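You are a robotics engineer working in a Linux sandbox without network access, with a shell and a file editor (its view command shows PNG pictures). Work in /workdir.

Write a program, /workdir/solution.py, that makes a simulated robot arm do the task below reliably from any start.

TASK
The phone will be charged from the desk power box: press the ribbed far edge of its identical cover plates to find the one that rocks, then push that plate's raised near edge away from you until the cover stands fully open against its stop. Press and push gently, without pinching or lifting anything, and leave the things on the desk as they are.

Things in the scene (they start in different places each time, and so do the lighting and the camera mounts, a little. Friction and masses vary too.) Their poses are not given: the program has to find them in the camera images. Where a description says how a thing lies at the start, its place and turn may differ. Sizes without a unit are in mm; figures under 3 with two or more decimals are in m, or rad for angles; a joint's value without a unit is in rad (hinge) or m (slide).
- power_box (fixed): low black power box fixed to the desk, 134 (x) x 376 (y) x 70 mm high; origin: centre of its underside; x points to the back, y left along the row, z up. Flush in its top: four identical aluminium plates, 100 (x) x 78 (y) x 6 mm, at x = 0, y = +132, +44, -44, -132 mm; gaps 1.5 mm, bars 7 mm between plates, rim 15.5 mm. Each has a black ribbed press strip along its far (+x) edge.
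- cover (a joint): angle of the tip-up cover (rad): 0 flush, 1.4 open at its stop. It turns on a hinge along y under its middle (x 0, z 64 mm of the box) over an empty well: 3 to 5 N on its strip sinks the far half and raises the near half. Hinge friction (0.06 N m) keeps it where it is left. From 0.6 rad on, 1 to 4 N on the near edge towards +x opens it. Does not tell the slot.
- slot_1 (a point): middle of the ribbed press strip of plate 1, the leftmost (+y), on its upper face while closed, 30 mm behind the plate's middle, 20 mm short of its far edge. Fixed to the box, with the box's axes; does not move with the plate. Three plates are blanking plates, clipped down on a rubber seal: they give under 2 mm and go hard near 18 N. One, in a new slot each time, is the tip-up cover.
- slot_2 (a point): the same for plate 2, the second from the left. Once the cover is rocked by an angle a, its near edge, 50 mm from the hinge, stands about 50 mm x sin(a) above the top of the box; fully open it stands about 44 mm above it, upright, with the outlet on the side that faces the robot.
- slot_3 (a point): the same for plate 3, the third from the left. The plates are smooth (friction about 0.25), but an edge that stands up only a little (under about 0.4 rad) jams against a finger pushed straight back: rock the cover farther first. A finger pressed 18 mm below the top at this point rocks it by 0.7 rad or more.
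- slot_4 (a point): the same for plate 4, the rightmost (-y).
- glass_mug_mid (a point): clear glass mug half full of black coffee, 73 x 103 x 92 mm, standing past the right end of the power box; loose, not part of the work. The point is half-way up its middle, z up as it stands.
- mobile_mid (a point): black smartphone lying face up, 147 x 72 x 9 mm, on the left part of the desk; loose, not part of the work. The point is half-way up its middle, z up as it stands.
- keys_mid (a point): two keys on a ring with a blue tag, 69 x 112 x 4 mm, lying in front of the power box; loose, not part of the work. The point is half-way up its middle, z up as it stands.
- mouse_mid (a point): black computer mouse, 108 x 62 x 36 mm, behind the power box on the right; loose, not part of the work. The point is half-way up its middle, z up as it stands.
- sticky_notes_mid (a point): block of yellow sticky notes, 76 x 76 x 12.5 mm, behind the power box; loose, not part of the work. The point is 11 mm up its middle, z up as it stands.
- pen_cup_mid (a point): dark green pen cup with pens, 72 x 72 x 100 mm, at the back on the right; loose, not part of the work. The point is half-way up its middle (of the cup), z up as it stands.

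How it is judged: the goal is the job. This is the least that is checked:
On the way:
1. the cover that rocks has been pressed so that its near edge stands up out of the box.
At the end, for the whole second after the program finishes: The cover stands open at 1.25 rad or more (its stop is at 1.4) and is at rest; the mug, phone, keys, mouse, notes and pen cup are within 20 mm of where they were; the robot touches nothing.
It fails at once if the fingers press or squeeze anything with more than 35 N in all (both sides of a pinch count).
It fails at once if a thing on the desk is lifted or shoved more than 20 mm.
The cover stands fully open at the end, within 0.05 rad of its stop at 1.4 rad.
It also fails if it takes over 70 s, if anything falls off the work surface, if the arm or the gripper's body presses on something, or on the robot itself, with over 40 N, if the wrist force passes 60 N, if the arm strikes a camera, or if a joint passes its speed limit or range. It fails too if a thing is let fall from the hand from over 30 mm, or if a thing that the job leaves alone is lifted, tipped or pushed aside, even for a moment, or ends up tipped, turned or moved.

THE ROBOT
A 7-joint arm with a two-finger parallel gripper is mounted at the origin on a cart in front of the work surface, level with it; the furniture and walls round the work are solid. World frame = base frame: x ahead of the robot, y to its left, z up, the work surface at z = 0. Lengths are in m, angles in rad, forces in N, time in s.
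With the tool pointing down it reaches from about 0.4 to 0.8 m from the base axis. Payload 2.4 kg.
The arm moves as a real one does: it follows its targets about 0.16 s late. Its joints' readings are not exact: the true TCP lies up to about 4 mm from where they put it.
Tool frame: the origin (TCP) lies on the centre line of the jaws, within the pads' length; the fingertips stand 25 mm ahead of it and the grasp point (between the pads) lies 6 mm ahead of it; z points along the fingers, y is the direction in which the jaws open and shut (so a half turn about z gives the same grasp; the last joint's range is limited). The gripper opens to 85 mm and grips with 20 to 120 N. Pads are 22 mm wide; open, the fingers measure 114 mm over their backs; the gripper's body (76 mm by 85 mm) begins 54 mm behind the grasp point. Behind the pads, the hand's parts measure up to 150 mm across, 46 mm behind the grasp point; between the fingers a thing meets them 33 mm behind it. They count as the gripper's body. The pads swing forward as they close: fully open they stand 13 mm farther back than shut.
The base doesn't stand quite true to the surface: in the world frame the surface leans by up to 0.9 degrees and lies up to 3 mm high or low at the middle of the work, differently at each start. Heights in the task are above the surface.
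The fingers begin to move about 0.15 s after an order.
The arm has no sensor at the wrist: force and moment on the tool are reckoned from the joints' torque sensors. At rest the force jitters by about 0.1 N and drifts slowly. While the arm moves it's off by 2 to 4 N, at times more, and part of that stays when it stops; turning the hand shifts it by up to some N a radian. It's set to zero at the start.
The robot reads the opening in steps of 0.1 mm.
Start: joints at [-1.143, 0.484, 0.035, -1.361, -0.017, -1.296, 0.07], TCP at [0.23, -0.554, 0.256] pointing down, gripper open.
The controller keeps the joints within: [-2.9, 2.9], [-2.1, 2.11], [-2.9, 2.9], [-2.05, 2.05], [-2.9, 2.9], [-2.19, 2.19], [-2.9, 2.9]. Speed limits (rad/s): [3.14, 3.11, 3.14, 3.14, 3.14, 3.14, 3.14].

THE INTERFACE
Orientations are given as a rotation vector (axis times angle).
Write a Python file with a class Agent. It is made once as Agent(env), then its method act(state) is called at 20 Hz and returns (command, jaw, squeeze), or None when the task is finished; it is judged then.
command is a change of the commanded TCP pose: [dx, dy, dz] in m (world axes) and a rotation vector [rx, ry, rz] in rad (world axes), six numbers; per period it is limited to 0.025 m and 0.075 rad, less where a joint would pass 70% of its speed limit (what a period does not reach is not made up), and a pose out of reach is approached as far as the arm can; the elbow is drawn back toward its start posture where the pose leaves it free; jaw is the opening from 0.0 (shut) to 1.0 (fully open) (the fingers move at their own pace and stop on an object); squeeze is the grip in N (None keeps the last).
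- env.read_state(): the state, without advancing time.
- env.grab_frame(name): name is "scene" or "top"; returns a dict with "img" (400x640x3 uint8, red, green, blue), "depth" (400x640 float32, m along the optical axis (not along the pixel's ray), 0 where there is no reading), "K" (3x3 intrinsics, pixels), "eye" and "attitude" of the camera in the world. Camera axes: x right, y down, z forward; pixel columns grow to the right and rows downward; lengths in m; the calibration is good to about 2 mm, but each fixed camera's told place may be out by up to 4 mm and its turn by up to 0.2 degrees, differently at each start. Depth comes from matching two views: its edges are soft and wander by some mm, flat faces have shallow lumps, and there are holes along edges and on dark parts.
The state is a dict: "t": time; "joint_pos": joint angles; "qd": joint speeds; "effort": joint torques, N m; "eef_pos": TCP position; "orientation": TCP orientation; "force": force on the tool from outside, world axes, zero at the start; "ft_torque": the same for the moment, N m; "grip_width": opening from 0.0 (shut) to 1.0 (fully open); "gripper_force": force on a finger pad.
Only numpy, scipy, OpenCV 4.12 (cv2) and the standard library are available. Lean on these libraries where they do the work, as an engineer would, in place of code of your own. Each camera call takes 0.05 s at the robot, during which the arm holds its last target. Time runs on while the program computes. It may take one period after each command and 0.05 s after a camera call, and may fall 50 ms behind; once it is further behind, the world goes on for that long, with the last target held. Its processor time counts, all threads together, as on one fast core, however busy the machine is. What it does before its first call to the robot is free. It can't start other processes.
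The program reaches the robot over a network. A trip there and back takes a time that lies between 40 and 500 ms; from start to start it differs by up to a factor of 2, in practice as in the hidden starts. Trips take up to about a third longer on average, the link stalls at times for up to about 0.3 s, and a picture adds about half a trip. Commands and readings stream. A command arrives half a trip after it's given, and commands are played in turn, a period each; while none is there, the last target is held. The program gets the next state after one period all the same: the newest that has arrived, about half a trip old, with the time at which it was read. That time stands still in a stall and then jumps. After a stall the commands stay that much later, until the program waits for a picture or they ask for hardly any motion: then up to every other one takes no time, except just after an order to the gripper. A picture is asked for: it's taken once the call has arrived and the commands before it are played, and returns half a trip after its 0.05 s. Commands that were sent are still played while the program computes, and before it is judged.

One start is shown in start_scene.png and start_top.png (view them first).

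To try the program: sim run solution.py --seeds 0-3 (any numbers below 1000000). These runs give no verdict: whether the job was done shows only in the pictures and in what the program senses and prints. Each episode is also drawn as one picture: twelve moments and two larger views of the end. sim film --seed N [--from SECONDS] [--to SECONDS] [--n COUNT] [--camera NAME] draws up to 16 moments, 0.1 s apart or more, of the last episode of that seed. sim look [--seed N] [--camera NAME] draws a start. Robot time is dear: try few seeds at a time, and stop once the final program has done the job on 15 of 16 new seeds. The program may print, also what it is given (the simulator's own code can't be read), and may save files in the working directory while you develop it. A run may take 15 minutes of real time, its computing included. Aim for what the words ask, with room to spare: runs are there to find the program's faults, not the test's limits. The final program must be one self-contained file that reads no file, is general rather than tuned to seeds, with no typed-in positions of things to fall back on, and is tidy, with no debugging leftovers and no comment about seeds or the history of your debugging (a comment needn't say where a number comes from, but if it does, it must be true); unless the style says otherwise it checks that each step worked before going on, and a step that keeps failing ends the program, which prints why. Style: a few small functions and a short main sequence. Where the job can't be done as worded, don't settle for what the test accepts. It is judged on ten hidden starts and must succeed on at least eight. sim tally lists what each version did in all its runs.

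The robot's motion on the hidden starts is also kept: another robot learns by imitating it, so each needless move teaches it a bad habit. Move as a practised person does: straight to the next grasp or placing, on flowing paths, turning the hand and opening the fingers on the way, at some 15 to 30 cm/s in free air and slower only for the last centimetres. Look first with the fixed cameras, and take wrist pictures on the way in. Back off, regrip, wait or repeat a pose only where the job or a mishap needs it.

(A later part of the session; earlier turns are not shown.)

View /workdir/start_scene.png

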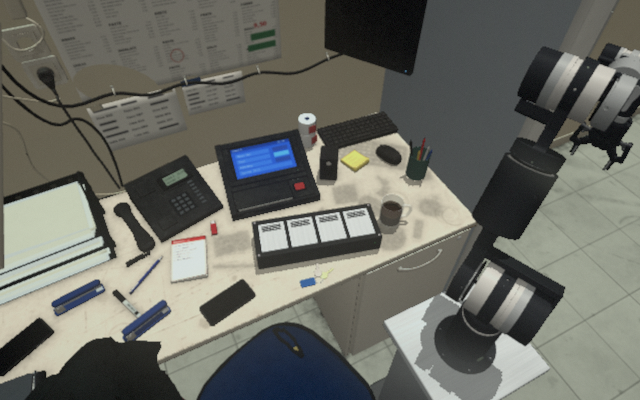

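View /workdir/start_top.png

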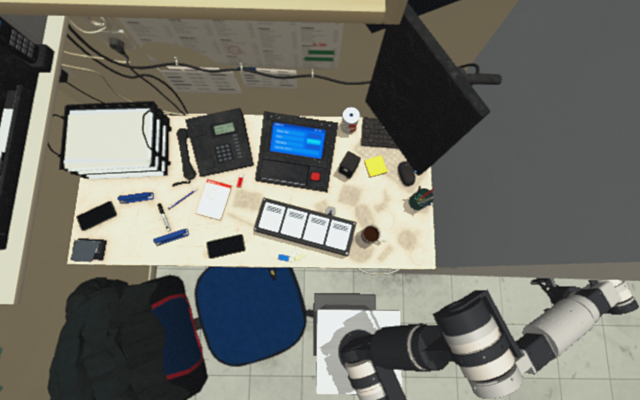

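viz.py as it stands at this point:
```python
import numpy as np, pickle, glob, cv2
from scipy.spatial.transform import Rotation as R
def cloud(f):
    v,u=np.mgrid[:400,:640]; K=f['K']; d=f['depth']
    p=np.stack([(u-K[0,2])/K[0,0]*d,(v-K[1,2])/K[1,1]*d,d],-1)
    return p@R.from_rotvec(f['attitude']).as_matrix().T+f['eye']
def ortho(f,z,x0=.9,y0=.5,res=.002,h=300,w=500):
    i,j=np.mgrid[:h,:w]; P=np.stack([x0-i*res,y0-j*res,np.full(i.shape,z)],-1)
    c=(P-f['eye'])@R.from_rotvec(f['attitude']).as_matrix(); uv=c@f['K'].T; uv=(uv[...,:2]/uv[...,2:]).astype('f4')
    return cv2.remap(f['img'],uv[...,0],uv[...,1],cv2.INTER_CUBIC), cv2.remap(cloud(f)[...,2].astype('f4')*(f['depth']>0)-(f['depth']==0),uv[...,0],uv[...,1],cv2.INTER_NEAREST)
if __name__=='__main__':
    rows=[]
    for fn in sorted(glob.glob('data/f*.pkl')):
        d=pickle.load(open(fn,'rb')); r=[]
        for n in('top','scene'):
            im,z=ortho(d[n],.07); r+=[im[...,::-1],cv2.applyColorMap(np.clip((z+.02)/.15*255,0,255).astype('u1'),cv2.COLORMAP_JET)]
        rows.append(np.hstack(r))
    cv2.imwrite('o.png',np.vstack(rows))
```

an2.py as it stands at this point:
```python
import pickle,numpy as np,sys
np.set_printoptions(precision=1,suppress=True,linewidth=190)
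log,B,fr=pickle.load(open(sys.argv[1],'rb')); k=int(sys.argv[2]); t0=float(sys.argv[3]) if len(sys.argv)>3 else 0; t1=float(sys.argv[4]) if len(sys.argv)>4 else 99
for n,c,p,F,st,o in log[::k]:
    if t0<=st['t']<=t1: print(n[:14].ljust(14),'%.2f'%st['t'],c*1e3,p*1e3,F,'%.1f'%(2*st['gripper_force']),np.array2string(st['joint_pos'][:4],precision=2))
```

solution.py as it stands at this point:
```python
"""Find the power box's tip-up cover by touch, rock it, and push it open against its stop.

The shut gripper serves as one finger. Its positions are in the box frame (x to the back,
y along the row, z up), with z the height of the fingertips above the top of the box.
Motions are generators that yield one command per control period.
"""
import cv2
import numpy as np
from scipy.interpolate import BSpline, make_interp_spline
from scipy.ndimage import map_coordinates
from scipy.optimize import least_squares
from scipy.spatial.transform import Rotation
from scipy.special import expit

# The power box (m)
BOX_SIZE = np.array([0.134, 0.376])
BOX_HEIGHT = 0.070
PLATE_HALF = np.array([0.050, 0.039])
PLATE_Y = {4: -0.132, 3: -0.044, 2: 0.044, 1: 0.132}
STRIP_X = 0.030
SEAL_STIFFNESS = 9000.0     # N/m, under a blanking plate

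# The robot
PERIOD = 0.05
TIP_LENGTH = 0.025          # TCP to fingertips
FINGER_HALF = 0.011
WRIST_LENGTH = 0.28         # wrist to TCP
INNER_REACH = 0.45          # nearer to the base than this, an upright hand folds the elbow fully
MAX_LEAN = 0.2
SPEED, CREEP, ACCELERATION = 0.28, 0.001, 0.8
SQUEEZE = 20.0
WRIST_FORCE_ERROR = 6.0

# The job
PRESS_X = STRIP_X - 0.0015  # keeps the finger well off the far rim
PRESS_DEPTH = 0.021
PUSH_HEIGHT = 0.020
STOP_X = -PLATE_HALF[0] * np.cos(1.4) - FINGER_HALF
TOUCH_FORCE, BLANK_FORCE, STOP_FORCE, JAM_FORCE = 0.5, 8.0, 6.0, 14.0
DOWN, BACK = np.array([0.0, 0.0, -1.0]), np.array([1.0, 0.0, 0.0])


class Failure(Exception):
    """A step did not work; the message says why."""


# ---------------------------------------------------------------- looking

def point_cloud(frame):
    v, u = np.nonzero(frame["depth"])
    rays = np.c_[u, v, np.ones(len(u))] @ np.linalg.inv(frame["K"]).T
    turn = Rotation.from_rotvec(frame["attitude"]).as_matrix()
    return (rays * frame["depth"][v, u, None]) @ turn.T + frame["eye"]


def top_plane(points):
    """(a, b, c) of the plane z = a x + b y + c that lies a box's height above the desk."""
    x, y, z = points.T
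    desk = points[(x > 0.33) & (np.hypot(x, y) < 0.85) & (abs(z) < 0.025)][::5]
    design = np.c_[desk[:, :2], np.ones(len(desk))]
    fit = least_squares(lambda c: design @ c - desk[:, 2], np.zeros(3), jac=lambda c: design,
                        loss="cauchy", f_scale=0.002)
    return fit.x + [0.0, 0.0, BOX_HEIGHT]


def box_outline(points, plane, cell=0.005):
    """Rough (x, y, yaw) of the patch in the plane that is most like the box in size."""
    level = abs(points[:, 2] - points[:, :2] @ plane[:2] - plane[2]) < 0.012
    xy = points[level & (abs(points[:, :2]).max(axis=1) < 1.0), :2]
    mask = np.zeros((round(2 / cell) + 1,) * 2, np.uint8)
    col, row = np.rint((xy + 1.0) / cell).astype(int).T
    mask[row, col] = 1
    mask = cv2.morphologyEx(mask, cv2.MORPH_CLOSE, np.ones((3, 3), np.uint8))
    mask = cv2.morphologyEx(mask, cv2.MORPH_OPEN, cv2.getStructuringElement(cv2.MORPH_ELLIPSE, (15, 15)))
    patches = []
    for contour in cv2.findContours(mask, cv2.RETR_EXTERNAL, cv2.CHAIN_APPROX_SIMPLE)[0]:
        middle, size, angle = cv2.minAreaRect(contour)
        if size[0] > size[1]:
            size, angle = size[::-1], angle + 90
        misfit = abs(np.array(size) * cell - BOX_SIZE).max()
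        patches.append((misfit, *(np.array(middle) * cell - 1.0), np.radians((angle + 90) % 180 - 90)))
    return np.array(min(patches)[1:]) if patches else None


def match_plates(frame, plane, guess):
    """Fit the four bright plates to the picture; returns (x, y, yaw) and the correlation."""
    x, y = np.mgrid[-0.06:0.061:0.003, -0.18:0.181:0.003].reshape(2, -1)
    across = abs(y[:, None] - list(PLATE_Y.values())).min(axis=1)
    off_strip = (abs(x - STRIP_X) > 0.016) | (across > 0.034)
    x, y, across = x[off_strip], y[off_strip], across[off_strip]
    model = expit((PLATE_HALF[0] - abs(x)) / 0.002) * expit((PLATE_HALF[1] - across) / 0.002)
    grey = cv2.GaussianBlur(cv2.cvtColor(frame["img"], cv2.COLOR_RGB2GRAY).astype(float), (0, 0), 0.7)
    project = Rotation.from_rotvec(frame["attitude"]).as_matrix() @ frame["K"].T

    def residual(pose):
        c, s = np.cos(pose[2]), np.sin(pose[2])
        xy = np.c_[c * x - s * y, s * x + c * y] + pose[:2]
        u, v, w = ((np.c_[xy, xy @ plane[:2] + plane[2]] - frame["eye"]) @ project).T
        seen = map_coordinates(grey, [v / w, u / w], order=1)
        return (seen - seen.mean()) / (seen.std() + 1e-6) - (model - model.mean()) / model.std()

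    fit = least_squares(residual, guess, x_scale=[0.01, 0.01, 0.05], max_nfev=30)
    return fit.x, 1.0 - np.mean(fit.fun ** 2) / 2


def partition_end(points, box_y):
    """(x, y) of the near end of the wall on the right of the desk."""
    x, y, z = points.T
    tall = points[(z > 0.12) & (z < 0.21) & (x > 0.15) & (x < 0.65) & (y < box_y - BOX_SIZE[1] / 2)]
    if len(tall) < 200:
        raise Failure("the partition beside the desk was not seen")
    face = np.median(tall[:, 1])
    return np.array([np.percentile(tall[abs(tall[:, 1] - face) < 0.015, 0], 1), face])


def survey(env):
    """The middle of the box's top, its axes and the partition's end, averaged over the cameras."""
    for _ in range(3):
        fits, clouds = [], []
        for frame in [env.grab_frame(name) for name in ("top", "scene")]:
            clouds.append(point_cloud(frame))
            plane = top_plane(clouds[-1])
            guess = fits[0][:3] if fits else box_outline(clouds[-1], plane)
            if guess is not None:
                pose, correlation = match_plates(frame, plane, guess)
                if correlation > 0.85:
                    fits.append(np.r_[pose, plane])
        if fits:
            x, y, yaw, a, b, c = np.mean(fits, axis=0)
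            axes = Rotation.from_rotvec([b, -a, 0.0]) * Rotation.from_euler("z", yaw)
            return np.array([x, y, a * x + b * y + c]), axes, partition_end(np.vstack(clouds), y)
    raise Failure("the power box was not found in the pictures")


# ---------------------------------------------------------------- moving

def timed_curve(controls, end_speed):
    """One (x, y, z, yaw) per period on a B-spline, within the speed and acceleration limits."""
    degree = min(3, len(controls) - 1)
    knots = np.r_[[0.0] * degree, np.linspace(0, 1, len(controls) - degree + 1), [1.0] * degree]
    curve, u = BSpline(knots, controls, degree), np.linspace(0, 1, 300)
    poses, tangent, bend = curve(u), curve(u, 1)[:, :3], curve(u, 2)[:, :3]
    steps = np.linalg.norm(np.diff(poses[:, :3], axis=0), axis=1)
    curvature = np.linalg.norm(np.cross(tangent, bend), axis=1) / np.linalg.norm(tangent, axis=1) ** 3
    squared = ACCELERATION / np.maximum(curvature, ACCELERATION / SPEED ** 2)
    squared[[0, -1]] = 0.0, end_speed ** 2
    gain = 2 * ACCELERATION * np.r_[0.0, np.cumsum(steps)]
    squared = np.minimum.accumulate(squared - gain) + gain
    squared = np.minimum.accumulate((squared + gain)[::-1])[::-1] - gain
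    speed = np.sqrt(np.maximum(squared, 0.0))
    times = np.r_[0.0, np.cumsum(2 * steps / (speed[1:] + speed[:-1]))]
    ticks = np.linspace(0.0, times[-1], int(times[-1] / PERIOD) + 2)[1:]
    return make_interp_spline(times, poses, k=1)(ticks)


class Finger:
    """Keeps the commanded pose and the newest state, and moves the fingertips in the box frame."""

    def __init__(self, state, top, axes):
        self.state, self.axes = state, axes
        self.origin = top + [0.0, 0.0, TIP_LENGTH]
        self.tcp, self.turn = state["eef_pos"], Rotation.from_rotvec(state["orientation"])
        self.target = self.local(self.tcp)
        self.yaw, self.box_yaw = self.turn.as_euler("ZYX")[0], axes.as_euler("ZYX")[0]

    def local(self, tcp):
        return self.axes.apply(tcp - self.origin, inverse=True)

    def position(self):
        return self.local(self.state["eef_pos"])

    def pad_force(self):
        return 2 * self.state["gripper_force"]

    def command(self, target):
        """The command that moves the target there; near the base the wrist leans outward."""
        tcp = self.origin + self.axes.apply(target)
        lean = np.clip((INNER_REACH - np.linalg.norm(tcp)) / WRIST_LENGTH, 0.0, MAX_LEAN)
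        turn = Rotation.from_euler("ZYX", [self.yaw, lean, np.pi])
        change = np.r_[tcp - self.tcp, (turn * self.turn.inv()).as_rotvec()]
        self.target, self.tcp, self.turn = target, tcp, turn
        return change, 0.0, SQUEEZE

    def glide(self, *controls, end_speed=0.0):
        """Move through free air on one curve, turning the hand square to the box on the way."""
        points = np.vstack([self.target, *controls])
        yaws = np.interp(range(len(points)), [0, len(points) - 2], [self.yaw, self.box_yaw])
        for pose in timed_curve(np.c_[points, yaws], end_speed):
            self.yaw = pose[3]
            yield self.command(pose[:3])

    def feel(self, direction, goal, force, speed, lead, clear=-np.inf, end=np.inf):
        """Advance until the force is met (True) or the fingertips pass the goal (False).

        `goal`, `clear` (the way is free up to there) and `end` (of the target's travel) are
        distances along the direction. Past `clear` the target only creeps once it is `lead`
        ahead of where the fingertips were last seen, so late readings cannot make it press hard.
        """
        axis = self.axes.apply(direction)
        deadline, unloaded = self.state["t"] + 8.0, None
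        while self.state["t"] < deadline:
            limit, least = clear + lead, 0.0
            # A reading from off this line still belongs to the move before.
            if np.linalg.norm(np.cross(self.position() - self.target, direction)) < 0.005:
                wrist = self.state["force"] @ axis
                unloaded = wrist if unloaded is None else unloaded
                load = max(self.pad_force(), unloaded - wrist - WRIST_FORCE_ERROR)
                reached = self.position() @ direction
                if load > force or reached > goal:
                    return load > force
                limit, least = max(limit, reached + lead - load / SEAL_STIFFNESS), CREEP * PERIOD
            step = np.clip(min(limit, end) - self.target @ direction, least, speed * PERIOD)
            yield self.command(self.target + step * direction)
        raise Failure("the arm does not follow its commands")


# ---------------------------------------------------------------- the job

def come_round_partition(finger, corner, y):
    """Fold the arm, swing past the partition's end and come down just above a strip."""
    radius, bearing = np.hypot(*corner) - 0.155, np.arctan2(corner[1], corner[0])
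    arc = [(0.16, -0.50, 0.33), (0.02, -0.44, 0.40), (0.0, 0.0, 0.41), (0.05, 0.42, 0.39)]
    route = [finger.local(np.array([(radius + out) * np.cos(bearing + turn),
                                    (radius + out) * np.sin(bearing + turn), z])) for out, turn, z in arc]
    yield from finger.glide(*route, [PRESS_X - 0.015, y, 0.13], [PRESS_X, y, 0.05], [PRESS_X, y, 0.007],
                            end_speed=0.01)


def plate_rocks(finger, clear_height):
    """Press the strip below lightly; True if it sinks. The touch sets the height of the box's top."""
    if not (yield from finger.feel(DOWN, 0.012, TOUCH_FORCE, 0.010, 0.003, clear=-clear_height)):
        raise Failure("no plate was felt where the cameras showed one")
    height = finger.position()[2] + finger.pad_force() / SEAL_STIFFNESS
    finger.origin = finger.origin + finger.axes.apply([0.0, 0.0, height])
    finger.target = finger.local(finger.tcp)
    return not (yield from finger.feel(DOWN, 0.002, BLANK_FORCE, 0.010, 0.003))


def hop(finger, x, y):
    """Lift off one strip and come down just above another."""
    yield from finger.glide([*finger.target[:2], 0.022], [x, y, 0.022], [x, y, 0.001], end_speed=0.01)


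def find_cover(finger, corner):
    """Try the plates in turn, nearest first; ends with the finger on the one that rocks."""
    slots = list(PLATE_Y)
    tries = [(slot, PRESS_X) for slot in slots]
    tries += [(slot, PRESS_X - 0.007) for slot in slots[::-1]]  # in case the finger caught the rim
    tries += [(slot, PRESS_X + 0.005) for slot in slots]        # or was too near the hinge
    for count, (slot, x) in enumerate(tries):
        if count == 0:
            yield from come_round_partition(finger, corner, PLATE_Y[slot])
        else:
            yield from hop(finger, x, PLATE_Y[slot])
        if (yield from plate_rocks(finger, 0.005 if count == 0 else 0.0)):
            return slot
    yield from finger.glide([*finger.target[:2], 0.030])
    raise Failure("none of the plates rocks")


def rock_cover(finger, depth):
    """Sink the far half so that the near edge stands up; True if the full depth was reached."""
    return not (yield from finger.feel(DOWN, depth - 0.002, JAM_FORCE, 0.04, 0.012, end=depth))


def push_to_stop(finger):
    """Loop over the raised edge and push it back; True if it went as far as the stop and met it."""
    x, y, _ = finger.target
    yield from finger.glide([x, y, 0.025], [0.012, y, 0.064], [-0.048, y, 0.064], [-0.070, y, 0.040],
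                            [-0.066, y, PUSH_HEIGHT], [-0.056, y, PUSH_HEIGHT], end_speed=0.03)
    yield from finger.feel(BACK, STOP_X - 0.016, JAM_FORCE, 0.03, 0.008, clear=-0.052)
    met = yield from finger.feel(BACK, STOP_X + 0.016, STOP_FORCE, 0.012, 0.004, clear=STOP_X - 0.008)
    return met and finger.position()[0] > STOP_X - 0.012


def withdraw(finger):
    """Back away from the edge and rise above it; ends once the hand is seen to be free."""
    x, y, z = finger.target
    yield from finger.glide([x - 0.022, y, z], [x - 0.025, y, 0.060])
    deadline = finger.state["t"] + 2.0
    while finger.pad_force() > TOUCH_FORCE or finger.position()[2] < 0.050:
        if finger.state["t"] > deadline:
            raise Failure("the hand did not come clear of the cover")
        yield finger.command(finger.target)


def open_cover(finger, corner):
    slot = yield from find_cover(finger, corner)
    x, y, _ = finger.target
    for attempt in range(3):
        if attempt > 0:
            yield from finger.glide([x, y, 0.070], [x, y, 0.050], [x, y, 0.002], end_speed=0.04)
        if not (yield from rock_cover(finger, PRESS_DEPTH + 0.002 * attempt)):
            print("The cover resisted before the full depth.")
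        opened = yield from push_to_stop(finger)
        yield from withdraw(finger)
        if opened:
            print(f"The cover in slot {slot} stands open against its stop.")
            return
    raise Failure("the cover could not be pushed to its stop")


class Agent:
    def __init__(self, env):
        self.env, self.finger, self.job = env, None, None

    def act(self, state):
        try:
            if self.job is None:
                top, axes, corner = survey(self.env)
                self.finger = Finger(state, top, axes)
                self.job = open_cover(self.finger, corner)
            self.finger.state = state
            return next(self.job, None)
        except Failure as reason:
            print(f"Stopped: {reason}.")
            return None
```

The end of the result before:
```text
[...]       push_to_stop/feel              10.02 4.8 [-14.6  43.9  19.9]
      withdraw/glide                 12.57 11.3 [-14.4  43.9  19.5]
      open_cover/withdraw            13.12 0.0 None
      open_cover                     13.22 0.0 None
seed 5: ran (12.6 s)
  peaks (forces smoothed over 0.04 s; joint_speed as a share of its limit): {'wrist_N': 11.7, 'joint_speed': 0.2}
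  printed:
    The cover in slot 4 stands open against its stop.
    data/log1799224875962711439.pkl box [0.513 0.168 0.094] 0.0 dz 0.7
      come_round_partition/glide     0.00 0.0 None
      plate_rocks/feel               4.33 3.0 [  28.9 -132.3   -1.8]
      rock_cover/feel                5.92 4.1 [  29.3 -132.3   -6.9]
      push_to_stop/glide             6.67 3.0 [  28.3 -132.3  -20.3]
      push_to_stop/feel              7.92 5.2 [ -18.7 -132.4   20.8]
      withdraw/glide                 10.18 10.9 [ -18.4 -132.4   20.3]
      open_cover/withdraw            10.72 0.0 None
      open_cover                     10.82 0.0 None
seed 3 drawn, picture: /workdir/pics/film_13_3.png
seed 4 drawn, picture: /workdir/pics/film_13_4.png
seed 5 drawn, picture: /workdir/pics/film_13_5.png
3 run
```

```bash
cd /workdir; cat > endv.py <<'E'
import pickle,glob,cv2,numpy as np
from viz import cloud,R
T=[]
for fn in sorted(glob.glob('data/log*.pkl'))[:6]:
    log,B,fr=pickle.load(open(fn,'rb')); o=log[-1][5]-[0,0,.025]; y=log[-1][1][1]; f=fr[1]
    pr=lambda p:(lambda u:u[...,:2]/u[...,2:])((o+np.array(p)@B.T-f['eye'])@R.from_rotvec(f['attitude']).as_matrix()@f['K'].T)
    c=pr([0,y,.01]).astype(int); T.append(cv2.resize(np.clip(255*(f['img'][c[1]-32:c[1]+32,c[0]-36:c[0]+36,::-1]/255.)**.6,0,255).astype('u1'),None,fx=7,fy=7,interpolation=cv2.INTER_CUBIC))
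    P=np.array([l[4]['eef_pos'] for l in log]); 
    # wrist front-right top corner against the monitor face
    W=P+[.045,-.035,.335]; a,b=np.array([.555,-.135]),np.array([.78,.03]); t=np.clip((W[:,:2]-a)@(b-a)/((b-a)@(b-a)),0,1)
    d=np.hypot(np.linalg.norm(W[:,:2]-a-t[:,None]*(b-a),axis=1),np.maximum(.448-W[:,2],0)); print(fn,log[0][5].round(3),'monitor gap %.3f'%d.min(), P[d.argmin()].round(3),'q4 min %.3f'%min(l[4]['joint_pos'][3] for l in log))
cv2.imwrite('o.png',np.vstack([np.hstack(T[:3]),np.hstack(T[3:])]))
E
python endv.py
for e in 0.017 -0.008; do (cat solution.py logtail.py; echo "
_s=survey
def survey(env):
    t,a,c=_s(env); return t+a.apply([$e,0,0]),a,c") > inj.py; sim run inj.py --seeds $([ $e = 0.017 ] && echo 5 || echo 4); done
```

View /workdir/o.png

```text
data/log1799224811393841824.pkl [0.44  0.066 0.097] monitor gap 0.090 [ 0.426 -0.069  0.101] q4 min -2.037
data/log1799224813593621962.pkl [0.49  0.149 0.093] monitor gap 0.086 [0.524 0.017 0.112] q4 min -1.895
data/log1799224813615317014.pkl [0.474 0.206 0.095] monitor gap 0.136 [ 0.407 -0.011  0.289] q4 min -1.928
data/log1799224875962711439.pkl [0.513 0.168 0.094] monitor gap 0.090 [0.541 0.034 0.11 ] q4 min -1.967
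data/log1799224877016671699.pkl [0.502 0.086 0.094] monitor gap 0.040 [ 0.511 -0.05   0.111] q4 min -1.996
data/log1799224878159056322.pkl [0.466 0.092 0.1  ] monitor gap 0.084 [ 0.448 -0.043  0.113] q4 min -2.025
seed 5: ran (29.4 s)
  peaks (forces smoothed over 0.04 s; joint_speed as a share of its limit): {'wrist_N': 53.69, 'joint_speed': 0.2}
  printed:
    Stopped: the cover could not be pushed to its stop.
    data/log1799224923679049292.pkl box [0.53  0.168 0.094] 0.0 dz 0.1
      come_round_partition/glide     0.00 0.0 None
      plate_rocks/feel               4.38 8.0 [  28.6 -132.3   -0.4]
      hop/glide                      5.78 13.6 [  28.7 -132.3   -0.5]
      plate_rocks/feel               6.53 7.3 [ 28.8 -45.1  -0.8]
      hop/glide                      7.12 11.5 [ 28.8 -45.1  -0.9]
      plate_rocks/feel               7.88 7.9 [28.9 43.  -0.8]
      hop/glide                      8.62 11.2 [28.9 43.  -0.9]
      plate_rocks/feel               9.38 7.5 [ 29.  131.   -0.7]
      hop/glide                      10.18 9.9 [ 29.  131.1  -0.8]
      plate_rocks/feel               10.78 7.9 [ 21.8 131.7  -1. ]
      hop/glide                      11.68 9.3 [ 21.7 131.7  -1.2]
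      plate_rocks/feel               12.43 7.7 [21.9 43.7 -0.9]
      hop/glide                      13.18 8.9 [21.9 43.7 -1.1]
      plate_rocks/feel               13.93 7.9 [ 21.7 -43.8  -1. ]
      hop/glide                      14.62 9.3 [ 21.7 -43.8  -1.2]
      plate_rocks/feel               15.38 2.1 [  21.9 -132.4   -1.8]
      rock_cover/feel                16.27 2.6 [  22.  -132.3   -7.2]
      push_to_stop/glide             16.98 1.8 [  21.2 -132.3  -19.1]
      push_to_stop/feel              18.23 24.3 [ -62.8 -132.1   26.2]
      withdraw/glide                 18.43 38.4 [ -66.4 -132.2   19.8]
      open_cover/withdraw            18.98 0.0 None
      open_cover/glide               19.07 0.0 None
      rock_cover/feel                20.02 2.3 [  21.8 -132.4  -12.7]
      push_to_stop/glide             21.23 1.7 [  21.5 -132.4  -21.6]
      push_to_stop/feel              22.48 26.7 [ -62.9 -132.3   26.3]
      withdraw/glide                 22.68 48.6 [ -67.1 -132.4   18.9]
      open_cover/withdraw            23.23 0.0 None
      open_cover/glide               23.32 0.0 None
      rock_cover/feel                24.27 2.5 [  21.6 -132.4  -16.6]
      push_to_stop/glide             25.52 1.6 [  21.6 -132.4  -23.4]
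      push_to_stop/feel              26.77 29.2 [ -62.8 -132.3   26.3]
      withdraw/glide                 26.98 53.5 [ -67.5 -132.4   19.1]
      open_cover/withdraw            27.52 0.0 None
      open_cover                     27.62 0.0 None
seed 5 drawn, picture: /workdir/pics/film_14_5.png
1 run
seed 4: ran (15.76 s, 0.05 s of it while the program computed)
  peaks (forces smoothed over 0.04 s; joint_speed as a share of its limit): {'wrist_N': 14.64, 'joint_speed': 0.21}
  printed:
    The cover in slot 2 stands open against its stop.
    data/log1799224945395016251.pkl box [0.458 0.094 0.1  ] -0.34 dz -0.8
      come_round_partition/glide     0.00 0.0 None
      plate_rocks/feel               4.01 5.9 [  28.5 -132.    -0.7]
      hop/glide                      5.26 14.5 [  28.5 -132.    -1.7]
      plate_rocks/feel               6.01 5.7 [ 28.6 -44.6  -0.7]
      hop/glide                      6.56 13.2 [ 28.6 -44.6  -1.6]
      plate_rocks/feel               7.31 7.0 [29.1 43.5 -1.4]
      rock_cover/feel                8.06 8.3 [30.2 43.5 -4.6]
      push_to_stop/glide             8.91 9.9 [ 30.7  44.4 -19.3]
      push_to_stop/feel              10.16 4.2 [-6.6 43.9 20. ]
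      withdraw/glide                 13.36 11.7 [-6.3 43.8 19.7]
      open_cover/withdraw            13.91 0.0 None
      open_cover                     14.01 0.0 None
seed 4 drawn, picture: /workdir/pics/film_15_4.png
1 run
```

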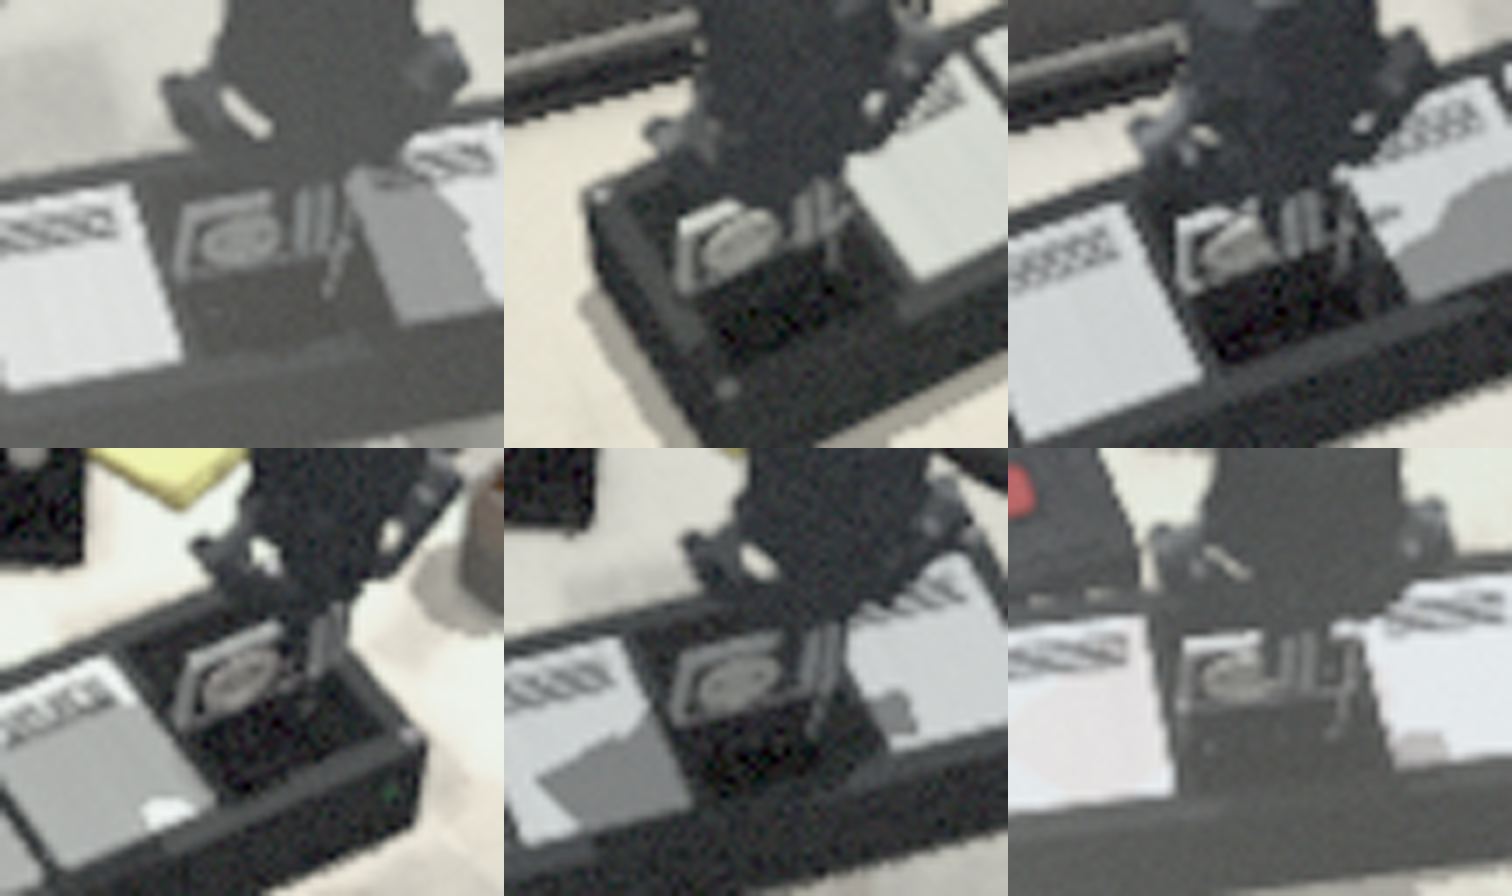

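```bash
cd /workdir; python - <<'E'
s=open('solution.py').read()
def rep(a,b):
    global s
    assert a in s,a
    s=s.replace(a,b)
rep('''    def pad_force(self):''','''    def correct(self, offset):
        """Move the box frame by what a touch has shown; the hand stays where it is."""
        self.origin = self.origin + self.axes.apply(offset)
        self.target = self.local(self.tcp)

    def pad_force(self):''')
rep('''    height = finger.position()[2] + finger.pad_force() / SEAL_STIFFNESS
    finger.origin = finger.origin + finger.axes.apply([0.0, 0.0, height])
    finger.target = finger.local(finger.tcp)
''','''    finger.correct([0.0, 0.0, finger.position()[2] + finger.pad_force() / SEAL_STIFFNESS])
''')
a=s.index("def hop("); b=s.index("    yield from finger.glide([*finger.target[:2], 0.030])")
s=s[:a]+'''def hop(finger, y):
    """Lift off one strip and come down just above another."""
    yield from finger.glide([*finger.target[:2], 0.022], [PRESS_X, y, 0.022], [PRESS_X, y, 0.001],
                            end_speed=0.01)


def find_cover(finger, corner):
    """Try the plates in turn, nearest first; ends with the finger on the one that rocks."""
    slots, arrived = list(PLATE_Y), False
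    # If all four feel hard, the finger was on the far rim, or else too near the hinge.
    for shift in (0.0, -0.012, 0.022):
        finger.correct(shift * BACK)
        for slot in slots:
            if arrived:
                yield from hop(finger, PLATE_Y[slot])
            else:
                yield from come_round_partition(finger, corner, PLATE_Y[slot])
            if (yield from plate_rocks(finger, 0.0 if arrived else 0.005)):
                return slot
            arrived = True
        slots.reverse()
'''+s[b:]
rep('''[0.012, y, 0.064], [-0.048, y, 0.064], [-0.070, y, 0.040],
                            [-0.066, y, PUSH_HEIGHT], [-0.056, y, PUSH_HEIGHT]''','''[0.012, y, 0.064], [-0.052, y, 0.064], [-0.077, y, 0.040],
                            [-0.072, y, PUSH_HEIGHT], [-0.056, y, PUSH_HEIGHT]''')
rep('''        if not (yield from rock_cover(finger, PRESS_DEPTH + 0.002 * attempt)):
            print("The cover resisted before the full depth.")
        opened = yield from push_to_stop(finger)
''','''        yield from rock_cover(finger, PRESS_DEPTH + 0.002 * attempt)
        opened = yield from push_to_stop(finger)
''')
a=s.index("def rock_cover("); b=s.index("def push_to_stop")
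s=s[:a]+'''def rock_cover(finger, depth):
    """Sink the far half until the near edge stands high enough to be pushed."""
    yield from finger.feel(DOWN, depth - 0.002, JAM_FORCE, 0.04, 0.012, end=depth)
    if finger.position()[2] > -LEAST_DEPTH:
        yield from finger.glide([*finger.target[:2], 0.030])
        raise Failure("the cover stuck before its near edge stood up")


'''+s[b:]
rep("PRESS_DEPTH = 0.021","PRESS_DEPTH, LEAST_DEPTH = 0.021, 0.014")
open('solution.py','w').write(s)
E
(cat solution.py logtail.py; echo "
_s=survey
def survey(env):
    t,a,c=_s(env); return t+a.apply([0.017,0,0]),a,c") > inj.py; sim run inj.py --seeds 5
(cat solution.py logtail.py; echo "
_p2=push_to_stop; _n=[]
def push_to_stop(f):
    r=yield from _p2(f); _n.append(1); return r and len(_n)>1
_s=survey
def survey(env):
    t,a,c=_s(env); return t+a.apply([0.011,0,0]),a,c") > inj.py; sim run inj.py --seeds 3
```

```text
seed 5: ran (22.6 s, 0.05 s of it while the program computed)
  peaks (forces smoothed over 0.04 s; joint_speed as a share of its limit): {'wrist_N': 14.03, 'joint_speed': 0.2}
  printed:
    The cover in slot 4 stands open against its stop.
    data/log1799224994224567482.pkl box [0.53  0.168 0.094] 0.0 dz 0.1
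      come_round_partition/glide     0.00 0.0 None
      plate_rocks/feel               4.42 7.9 [  28.6 -132.3   -0.4]
      hop/glide                      5.83 13.6 [  28.7 -132.3   -0.5]
      plate_rocks/feel               6.58 7.2 [ 28.8 -45.1  -0.8]
      hop/glide                      7.17 11.4 [ 28.8 -45.1  -0.9]
      plate_rocks/feel               7.92 7.9 [28.9 43.  -0.8]
      hop/glide                      8.68 11.2 [28.9 43.  -0.9]
      plate_rocks/feel               9.43 7.6 [ 29.  131.1  -0.7]
      hop/glide                      10.22 10.0 [ 41.  131.1  -0.8]
      plate_rocks/feel               10.82 7.6 [ 28.8 131.7  -0.9]
      hop/glide                      11.68 9.2 [ 28.7 131.7  -1.1]
      plate_rocks/feel               12.43 7.8 [28.9 43.6 -0.9]
      hop/glide                      13.18 9.1 [28.9 43.7 -1.1]
      plate_rocks/feel               13.93 8.0 [ 28.7 -43.8  -1. ]
      hop/glide                      14.62 9.4 [ 28.7 -43.8  -1.2]
      plate_rocks/feel               15.38 2.5 [  28.9 -132.4   -1.8]
      rock_cover/feel                16.27 3.3 [  29.1 -132.4   -7. ]
      push_to_stop/glide             17.02 2.0 [  28.2 -132.3  -19.7]
      push_to_stop/feel              18.32 5.3 [ -23.7 -132.3   20.8]
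      withdraw/glide                 20.18 10.8 [ -23.5 -132.5   20.3]
      open_cover/withdraw            20.73 0.0 None
      open_cover                     20.82 0.0 None
seed 5 drawn, picture: /workdir/pics/film_16_5.png
1 run
seed 3: ran (22.59 s, 0.06 s of it while the program computed)
  peaks (forces smoothed over 0.04 s; joint_speed as a share of its limit): {'wrist_N': 45.4, 'joint_speed': 0.2}
  printed:
    The cover in slot 3 stands open against its stop.
    data/log1799225021472517135.pkl box [0.513 0.085 0.095] -0.14 dz -2.5
      come_round_partition/glide     0.00 0.0 None
      plate_rocks/feel               4.33 6.5 [  28.6 -132.3   -0.8]
      hop/glide                      6.08 12.2 [  28.6 -132.3   -1.6]
      plate_rocks/feel               6.83 1.9 [ 28.9 -45.1  -1.8]
      rock_cover/feel                7.58 4.7 [ 29.  -44.  -11.6]
      push_to_stop/glide             8.38 3.2 [ 28.8 -44.  -19.8]
      push_to_stop/feel              9.68 0.0 None
      withdraw/glide                 9.93 45.8 [-62.6 -43.8  18.6]
      open_cover/withdraw            10.47 0.0 None
      open_cover/glide               10.62 0.0 None
      rock_cover/feel                11.57 0.1 [ 28.8 -44.4 -12. ]
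      push_to_stop/glide             12.82 2.4 [ 28.7 -44.2 -22.5]
      push_to_stop/feel              14.12 0.0 None
      withdraw/glide                 14.38 45.7 [-62.5 -44.7  18.8]
      open_cover/withdraw            14.93 0.0 None
      open_cover/glide               15.07 0.0 None
      rock_cover/feel                16.02 1.4 [ 28.5 -44.2 -22.1]
      push_to_stop/glide             17.32 2.4 [ 28.6 -44.3 -24.5]
      push_to_stop/feel              18.62 4.6 [-60.3 -45.   21.4]
      withdraw/glide                 19.98 14.3 [-30.5 -44.5  19.5]
      open_cover/withdraw            20.52 0.0 None
      open_cover                     20.68 0.0 None
seed 3 drawn, picture: /workdir/pics/film_17_3.png
1 run
```

```bash
cd /workdir; python an2.py data/log1799225021472517135.pkl 1 8.0 10.5
```

```text
rock_cover/fee 8.03 [ 28.5 -44.  -21. ] [ 29.1 -44.1  -9.7] [-4.  -2.3  3.6] 4.6 [ 0.08  0.54  0.08 -1.76]
rock_cover/fee 8.07 [ 28.5 -44.  -21.1] [ 29.  -44.  -11.6] [-4.2 -2.4  3. ] 4.7 [ 0.08  0.54  0.07 -1.76]
rock_cover/fee 8.12 [ 28.5 -44.  -21.1] [ 29.  -43.9 -13.3] [-4.2 -2.4  2.6] 4.2 [ 0.08  0.55  0.07 -1.76]
rock_cover/fee 8.18 [ 28.5 -44.  -21.2] [ 28.9 -43.9 -14.8] [-3.6 -2.4  1.6] 4.0 [ 0.08  0.55  0.07 -1.76]
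rock_cover/fee 8.22 [ 28.5 -44.  -21.2] [ 28.9 -43.9 -16.1] [-3.8 -2.1  1.5] 4.1 [ 0.08  0.55  0.07 -1.76]
rock_cover/fee 8.28 [ 28.5 -44.  -21.3] [ 28.9 -43.9 -17.5] [-3.8 -1.8  1.8] 4.2 [ 0.08  0.55  0.07 -1.76]
rock_cover/fee 8.32 [ 28.5 -44.  -21.3] [ 28.8 -43.9 -18.8] [-3.3 -2.1  1.1] 3.7 [ 0.09  0.56  0.06 -1.76]
push_to_stop/g 8.38 [ 28.5 -44.  -20. ] [ 28.8 -44.  -19.8] [-2.6 -1.9  0.6] 3.2 [ 0.09  0.56  0.06 -1.76]
push_to_stop/g 8.43 [ 28.5 -44.  -17.4] [ 28.8 -44.1 -20.4] [-1.8 -2.2  0.4] 2.6 [ 0.09  0.56  0.06 -1.76]
push_to_stop/g 8.47 [ 28.4 -44.  -12.6] [ 28.7 -44.1 -20.7] [-1.6 -2.  -0.3] 2.0 [ 0.09  0.56  0.06 -1.76]
push_to_stop/g 8.53 [ 28.1 -44.   -5.8] [ 28.7 -44.2 -20.9] [-0.9 -1.7 -1. ] 1.7 [ 0.09  0.56  0.06 -1.76]
push_to_stop/g 8.57 [ 27.6 -44.    2.9] [ 28.6 -44.2 -21. ] [-0.1 -1.5 -1.4] 1.8 [ 0.09  0.56  0.05 -1.76]
push_to_stop/g 8.62 [ 26.3 -44.   13.5] [ 28.5 -44.3 -21.1] [-0.1 -1.5 -1.7] 1.8 [ 0.09  0.56  0.05 -1.76]
push_to_stop/g 8.68 [ 23.9 -44.   25.6] [ 28.3 -44.4 -20.9] [-0.5 -1.7 -2.4] 1.1 [ 0.09  0.56  0.05 -1.76]
push_to_stop/g 8.72 [ 20.1 -44.   36.4] [ 27.5 -44.7 -20.1] [-1.7 -1.5 -3.3] 0.0 [ 0.1   0.56  0.05 -1.76]
push_to_stop/g 8.78 [ 15.4 -44.   44.7] [ 26.8 -44.9 -17.5] [-2.  -0.9 -4.1] 0.0 [ 0.1   0.56  0.05 -1.76]
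push_to_stop/g 8.82 [  9.7 -44.   51. ] [ 26.7 -44.9 -12.7] [-1.9 -0.9 -4.2] 0.0 [ 0.1   0.55  0.05 -1.76]
push_to_stop/g 8.88 [  2.5 -44.   56. ] [ 26.6 -44.8  -5.6] [-2.1 -1.2 -3.7] 0.0 [ 0.1   0.54  0.05 -1.75]
push_to_stop/g 8.93 [ -6.4 -44.   59.7] [ 26.2 -44.7   3.3] [-1.8 -0.8 -3.9] 0.0 [ 0.1   0.52  0.04 -1.75]
push_to_stop/g 8.97 [-17.1 -44.   62. ] [ 25.1 -44.6  13.6] [ 0.2  0.  -2.9] 0.0 [ 0.1   0.5   0.04 -1.75]
push_to_stop/g 9.03 [-29.  -44.   62.5] [ 23.1 -44.5  24.3] [-1.2 -0.4 -2.9] 0.0 [ 0.1   0.48  0.04 -1.75]
push_to_stop/g 9.07 [-41.2 -44.   61. ] [ 20.7 -44.2  34.7] [-1.4  0.4 -2.3] 0.0 [ 0.11  0.46  0.04 -1.75]
push_to_stop/g 9.12 [-51.6 -44.   58. ] [ 17.1 -43.9  43.6] [-0.7 -1.  -1. ] 0.0 [ 0.11  0.44  0.03 -1.75]
push_to_stop/g 9.18 [-59.8 -44.   53.8] [ 11.5 -43.8  50.6] [-1.4 -1.1 -1.8] 0.0 [ 0.12  0.43  0.03 -1.76]
push_to_stop/g 9.22 [-65.9 -44.   48.6] [  4.2 -43.8  55.9] [-2.  -1.1 -1.1] 0.0 [ 0.13  0.41  0.03 -1.78]
push_to_stop/g 9.28 [-70.  -44.   42.7] [ -4.9 -43.8  59.6] [-1.8 -1.9 -1.6] 0.0 [ 0.13  0.38  0.02 -1.8 ]
push_to_stop/g 9.32 [-72.3 -44.   36.3] [-15.6 -43.9  61.8] [-2.7 -0.3 -1.6] 0.0 [ 0.14  0.36  0.02 -1.83]
push_to_stop/g 9.38 [-72.5 -44.   30.6] [-26.6 -43.9  62.3] [-2.7 -1.  -3. ] 0.0 [ 0.16  0.34  0.01 -1.85]
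push_to_stop/g 9.43 [-70.9 -44.   26.1] [-37.5 -43.8  61.3] [-2.  -1.3 -1.8] 0.0 [ 0.17  0.33  0.01 -1.88]
push_to_stop/g 9.47 [-67.7 -44.   22.9] [-47.4 -43.8  58.8] [-2.5 -1.4 -1.6] 0.0 [ 0.18  0.31  0.   -1.91]
push_to_stop/g 9.53 [-62.8 -44.   20.7] [-55.5 -43.8  55.1] [-2.  -0.7 -0.8] 0.0 [ 0.19  0.31 -0.01 -1.93]
push_to_stop/g 9.57 [-58.4 -44.   20.1] [-61.7 -43.7  50.4] [-1.5 -0.9 -1.6] 0.0 [ 0.2   0.3  -0.01 -1.95]
push_to_stop/g 9.62 [-56. -44.  20.] [-66.  -43.7  45.2] [-1.7 -0.6 -1.4] 0.0 [ 0.2   0.3  -0.02 -1.97]
push_to_stop/f 9.68 [-54.5 -44.   20. ] [-68.5 -43.8  39.9] [-2.  -0.5 -2. ] 0.0 [ 0.21  0.31 -0.02 -1.98]
push_to_stop/f 9.72 [-53. -44.  20.] [-69.  -43.9  34.8] [-1.5 -1.  -1.2] 0.0 [ 0.21  0.32 -0.02 -1.98]
push_to_stop/f 9.78 [-51.5 -44.   20. ] [-68.1 -44.   30. ] [-1.7 -1.  -1.4] 0.0 [ 0.21  0.33 -0.03 -1.98]
push_to_stop/f 9.82 [-50. -44.  20.] [-66.4 -43.9  25.7] [-1.8 -0.9 -2.3] 0.0 [ 0.21  0.34 -0.03 -1.98]
push_to_stop/f 9.88 [-48.5 -44.   20. ] [-63.4 -43.7  22.9] [-2.  -0.9 -2.2] 0.0 [ 0.21  0.35 -0.03 -1.97]
withdraw/glide 9.93 [-49.4 -44.   20. ] [-61.7 -43.8  21.2] [-19.6   1.   13.6] 23.5 [ 0.21  0.36 -0.03 -1.97]
withdraw/glide 9.97 [-52.2 -44.   20.3] [-62.3 -43.7  20.1] [-24.1   1.6  16.4] 28.2 [ 0.21  0.37 -0.03 -1.96]
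withdraw/glide 10.03 [-56.6 -44.   21.6] [-62.5 -43.8  19.4] [-28.    2.9  19. ] 33.0 [ 0.21  0.37 -0.03 -1.96]
withdraw/glide 10.07 [-61.5 -44.   24.8] [-62.6 -43.8  19. ] [-32.4   3.6  20.8] 37.6 [ 0.21  0.37 -0.03 -1.95]
withdraw/glide 10.12 [-65.7 -44.   29.9] [-62.6 -43.8  18.8] [-36.2   3.8  23.6] 42.4 [ 0.21  0.38 -0.03 -1.95]
withdraw/glide 10.18 [-69.3 -44.   37.4] [-62.6 -43.8  18.6] [-39.    4.2  25.4] 45.8 [ 0.21  0.38 -0.03 -1.95]
withdraw/glide 10.22 [-71.5 -44.   45.4] [-62.7 -43.8  18.5] [-38.5   5.2  24.4] 44.9 [ 0.21  0.38 -0.03 -1.95]
withdraw/glide 10.28 [-72.6 -44.   51.7] [-62.8 -43.8  18.6] [-32.9   4.2  17.7] 37.0 [ 0.21  0.38 -0.03 -1.95]
withdraw/glide 10.32 [-73.2 -44.   56.3] [-62.7 -43.7  19.3] [-23.8   2.7  11.1] 25.4 [ 0.21  0.37 -0.03 -1.95]
withdraw/glide 10.38 [-73.4 -44.   59.1] [-62.  -43.6  21.3] [-8.1 -0.7 -0.7] 6.2 [ 0.22  0.37 -0.04 -1.96]
withdraw/glide 10.43 [-73.5 -44.   60. ] [-61.4 -43.7  25.3] [-2.9 -0.4 -3.2] 0.0 [ 0.22  0.36 -0.04 -1.96]
open_cover/wit 10.47 [-73.5 -44.   60. ] [-63.5 -43.9  31. ] [-3.1 -1.5 -2.8] 0.0 [ 0.23  0.34 -0.05 -1.96]
```

```bash
cd /workdir; python - <<'E'
s=open('solution.py').read()
def rep(a,b):
    global s
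    assert a in s,a
    s=s.replace(a,b)
rep('''[0.012, y, 0.064], [-0.052, y, 0.064], [-0.077, y, 0.040],
                            [-0.072, y, PUSH_HEIGHT], [-0.056, y, PUSH_HEIGHT], end_speed=0.03)''','''[0.012, y, 0.064], [-0.052, y, 0.064], [-0.078, y, 0.036],
                            [-0.075, y, PUSH_HEIGHT], [-0.064, y, PUSH_HEIGHT], end_speed=0.04)''')
rep("JAM_FORCE, 0.03, 0.008, clear=-0.052)","JAM_FORCE, 0.04, 0.008, clear=-0.058)")
rep("PUSH_HEIGHT = 0.020","PUSH_HEIGHT = 0.015")
rep("LEAST_DEPTH = 0.021,","LEAST_DEPTH = 0.022,")
open('solution.py','w').write(s)
E
(cat solution.py logtail.py; echo "
_s=survey
def survey(env):
    t,a,c=_s(env); return t+a.apply([0.011,0,0]),a,c") > inj.py; sim run inj.py --seeds 3; cat solution.py logtail.py > dbg.py; sim run dbg.py --seeds 0; python an2.py $(ls data/log*|tail -1) 2 7.4
```

```text
seed 3: ran (13.89 s, 0.06 s of it while the program computed)
  peaks (forces smoothed over 0.04 s; joint_speed as a share of its limit): {'wrist_N': 16.18, 'joint_speed': 0.2}
  printed:
    The cover in slot 3 stands open against its stop.
    data/log1799225063782992722.pkl box [0.513 0.085 0.095] -0.14 dz -2.5
      come_round_partition/glide     0.00 0.0 None
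      plate_rocks/feel               4.33 6.5 [  28.6 -132.3   -0.8]
      hop/glide                      6.08 12.2 [  28.6 -132.3   -1.6]
      plate_rocks/feel               6.83 1.9 [ 28.9 -45.1  -1.8]
      rock_cover/feel                7.58 4.7 [ 29.  -44.  -11.6]
      push_to_stop/glide             8.38 3.5 [ 28.8 -44.  -20.2]
      push_to_stop/feel              9.62 5.4 [-61.2 -43.7  15.5]
      withdraw/glide                 11.22 15.4 [-30.6 -44.5  14.4]
      open_cover/withdraw            11.78 0.0 None
      open_cover                     11.97 0.0 None
seed 3 drawn, picture: /workdir/pics/film_18_3.png
1 run
seed 0: ran (13.76 s)
  peaks (forces smoothed over 0.04 s; joint_speed as a share of its limit): {'wrist_N': 13.46, 'joint_speed': 0.21}
  printed:
    The cover in slot 3 stands open against its stop.
    data/log1799225081529477547.pkl box [0.44  0.066 0.097] -0.31 dz 1.0
      come_round_partition/glide     0.00 0.0 None
      plate_rocks/feel               3.95 7.4 [  28.8 -132.3   -0.9]
      hop/glide                      5.15 13.2 [  28.8 -132.3   -1.6]
      plate_rocks/feel               5.90 3.6 [ 29.2 -44.8  -1.8]
      rock_cover/feel                6.65 4.3 [ 29.4 -44.4  -4.1]
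      push_to_stop/glide             7.40 3.4 [ 28.6 -44.1 -21.8]
      push_to_stop/feel              8.65 4.3 [-16.6 -44.3  15.3]
      withdraw/glide                 11.25 12.8 [-16.2 -44.3  15.2]
      open_cover/withdraw            11.80 0.0 None
      open_cover                     11.95 0.0 None
seed 0 drawn, picture: /workdir/pics/film_19_0.png
1 run
push_to_stop/g 7.40 [ 28.5 -44.  -20.9] [ 29.  -43.8 -20.4] [-3.8 -2.   1.6] 3.3 [ 0.13  0.43 -0.02 -1.98]
push_to_stop/g 7.50 [ 28.4 -44.  -13.3] [ 28.7 -44.  -21.6] [-3.2 -2.   0.9] 2.8 [ 0.13  0.43 -0.03 -1.98]
push_to_stop/g 7.60 [ 27.6 -44.    2.6] [ 28.6 -44.1 -21.8] [-2.6 -1.   0.1] 3.0 [ 0.13  0.43 -0.03 -1.98]
push_to_stop/g 7.70 [ 23.8 -44.   25.8] [ 28.2 -44.4 -21.2] [-1.  -1.1 -2. ] 3.4 [ 0.13  0.43 -0.03 -1.98]
push_to_stop/g 7.80 [ 15.2 -44.   45. ] [ 25.9 -45.4 -15.2] [-5.1 -1.3 -3.2] 0.0 [ 0.14  0.42 -0.03 -1.98]
push_to_stop/g 7.90 [  2.  -44.   56.3] [ 25.3 -45.3  -0.5] [-4.5 -1.6 -1.8] 0.0 [ 0.14  0.39 -0.04 -1.97]
push_to_stop/g 8.00 [-17.9 -44.   62. ] [ 22.6 -44.9  20.2] [-5.5 -2.8 -0.5] 0.0 [ 0.15  0.35 -0.04 -1.96]
push_to_stop/g 8.10 [-41.5 -44.   60.5] [ 16.4 -44.1  40. ] [-4.4 -0.9 -0.4] 0.0 [ 0.16  0.31 -0.05 -1.96]
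push_to_stop/g 8.20 [-59.9 -44.   52.4] [  4.7 -43.8  53.8] [-4.8 -2.8  0.3] 0.0 [ 0.18  0.27 -0.06 -1.97]
push_to_stop/g 8.30 [-71.1 -44.   39.6] [-14.8 -44.1  60.6] [-6.4 -3.4  1.2] 0.0 [ 0.2   0.24 -0.06 -1.99]
push_to_stop/g 8.40 [-74.6 -44.   25.3] [-35.5 -44.1  60.8] [-7.6 -3.1  0.6] 0.0 [ 0.2   0.24 -0.06 -1.99]
push_to_stop/g 8.50 [-70.8 -44.   17. ] [-53.  -43.7  54.7] [-5.  -1.9  1. ] 0.0 [ 0.2   0.25 -0.07 -2.  ]
push_to_stop/g 8.60 [-64. -44.  15.] [-66.  -43.4  42.4] [-5.6 -3.2 -0.2] 0.0 [ 0.22  0.27 -0.09 -2.02]
push_to_stop/f 8.70 [-60. -44.  15.] [-72.2 -44.8  29.2] [-7.2 -3.1  0.4] 0.0 [ 0.25  0.29 -0.12 -2.03]
push_to_stop/f 8.80 [-56. -44.  15.] [-71.5 -45.2  19.8] [-5.9 -2.7 -0.3] 0.0 [ 0.26  0.32 -0.13 -2.03]
push_to_stop/f 8.90 [-52. -44.  15.] [-66.9 -44.1  15.9] [-6.5 -2.5 -0.3] 0.0 [ 0.26  0.34 -0.13 -2.02]
push_to_stop/f 9.00 [-50. -44.  15.] [-61.1 -43.7  15.4] [-6.7 -3.8  0.9] 0.0 [ 0.25  0.34 -0.13 -2.01]
push_to_stop/f 9.10 [-48.3 -44.   15. ] [-56.3 -43.8  15.5] [-7.3 -4.3  0. ] 0.0 [ 0.25  0.35 -0.13 -2.  ]
push_to_stop/f 9.20 [-44.8 -44.   15. ] [-52.8 -43.8  15.5] [-6.6 -4.1  0.8] 0.0 [ 0.24  0.35 -0.13 -1.99]
push_to_stop/f 9.30 [-42.9 -44.   15. ] [-50.9 -43.9  15.5] [-6.8 -4.   1.4] 0.0 [ 0.24  0.36 -0.13 -1.99]
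push_to_stop/f 9.40 [-40.5 -44.   15. ] [-48.5 -44.2  15.4] [-6.6 -3.6  0.5] 0.0 [ 0.24  0.36 -0.13 -1.99]
push_to_stop/f 9.50 [-37.4 -44.   15. ] [-45.4 -44.6  15.5] [-6.1 -3.6 -0.4] 0.0 [ 0.24  0.36 -0.13 -1.99]
push_to_stop/f 9.60 [-35. -44.  15.] [-43.  -44.8  15.5] [-6.5 -4.3  0.2] 0.0 [ 0.24  0.36 -0.14 -1.99]
push_to_stop/f 9.70 [-32.6 -44.   15. ] [-40.6 -44.7  15.4] [-6.2 -5.2  0.1] 0.0 [ 0.24  0.36 -0.14 -1.98]
push_to_stop/f 9.80 [-29.8 -44.   15. ] [-37.8 -44.6  15.4] [-5.8 -5.   0.2] 0.0 [ 0.24  0.36 -0.14 -1.98]
push_to_stop/f 9.90 [-27.9 -44.   15. ] [-35.3 -44.4  15.4] [-6.  -4.9  1.2] 0.0 [ 0.25  0.36 -0.14 -1.98]
push_to_stop/f 10.00 [-26.7 -44.   15. ] [-33.3 -44.4  15.4] [-8.3 -5.8  2.9] 2.6 [ 0.25  0.36 -0.14 -1.98]
push_to_stop/f 10.10 [-25.5 -44.   15. ] [-30.8 -44.4  15.3] [-8.3 -4.3  3.4] 2.3 [ 0.25  0.36 -0.14 -1.98]
push_to_stop/f 10.20 [-24.3 -44.   15. ] [-28.5 -44.3  15.3] [-7.6 -4.2  2.2] 2.0 [ 0.25  0.36 -0.14 -1.98]
push_to_stop/f 10.30 [-23.2 -44.   15. ] [-27.  -44.3  15.4] [-6.9 -4.3  2.2] 1.9 [ 0.25  0.36 -0.14 -1.98]
push_to_stop/f 10.40 [-22. -44.  15.] [-25.6 -44.3  15.3] [-7.2 -3.9  2.2] 1.8 [ 0.25  0.36 -0.14 -1.98]
push_to_stop/f 10.50 [-20.8 -44.   15. ] [-24.4 -44.3  15.4] [-7.4 -3.2  1.9] 1.7 [ 0.25  0.36 -0.14 -1.98]
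push_to_stop/f 10.60 [-19.6 -44.   15. ] [-23.2 -44.3  15.4] [-7.1 -3.3  2.1] 1.6 [ 0.25  0.36 -0.15 -1.98]
push_to_stop/f 10.70 [-18.4 -44.   15. ] [-22.  -44.3  15.4] [-6.8 -3.2  2. ] 1.6 [ 0.25  0.36 -0.15 -1.98]
push_to_stop/f 10.80 [-17.2 -44.   15. ] [-20.8 -44.3  15.4] [-7.3 -3.3  2.1] 1.5 [ 0.25  0.36 -0.15 -1.98]
push_to_stop/f 10.90 [-16. -44.  15.] [-19.6 -44.3  15.4] [-7.5 -2.9  2.5] 1.5 [ 0.25  0.36 -0.15 -1.98]
push_to_stop/f 11.00 [-14.8 -44.   15. ] [-18.4 -44.3  15.4] [-7.1 -2.7  1.2] 1.4 [ 0.25  0.36 -0.15 -1.98]
push_to_stop/f 11.10 [-13.6 -44.   15. ] [-17.2 -44.3  15.4] [-7.4 -3.5  1.1] 1.4 [ 0.25  0.36 -0.15 -1.98]
push_to_stop/f 11.20 [-12.9 -44.   15. ] [-16.6 -44.3  15.3] [-10.6  -3.1   1.8] 4.3 [ 0.25  0.36 -0.15 -1.98]
withdraw/glide 11.30 [-16.9 -44.   15.4] [-16.4 -44.3  15.3] [-15.1  -3.3   3.7] 8.7 [ 0.25  0.36 -0.15 -1.98]
withdraw/glide 11.40 [-26.3 -44.   20.8] [-16.3 -44.3  15.2] [-18.8  -3.4   5.4] 12.3 [ 0.25  0.36 -0.15 -1.98]
withdraw/glide 11.50 [-34.  -44.   35.6] [-16.2 -44.3  15.2] [-19.2  -3.5   5.1] 12.7 [ 0.25  0.36 -0.15 -1.98]
withdraw/glide 11.60 [-37.1 -44.   51.1] [-17.  -44.6  15.6] [-6.  -3.6 -0.3] 0.0 [ 0.25  0.36 -0.15 -1.98]
withdraw/glide 11.70 [-37.8 -44.   59. ] [-23.7 -45.3  20.6] [-5.4 -3.3 -1.2] 0.0 [ 0.26  0.35 -0.15 -1.98]
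open_cover/wit 11.80 [-37.9 -44.   60. ] [-30.7 -44.3  32.6] [-4.5 -2.  -1.1] 0.0 [ 0.26  0.32 -0.15 -1.98]
open_cover/wit 11.90 [-37.9 -44.   60. ] [-34.6 -44.   46.8] [-3.7 -2.6 -1. ] 0.0 [ 0.27  0.29 -0.16 -1.98]
```

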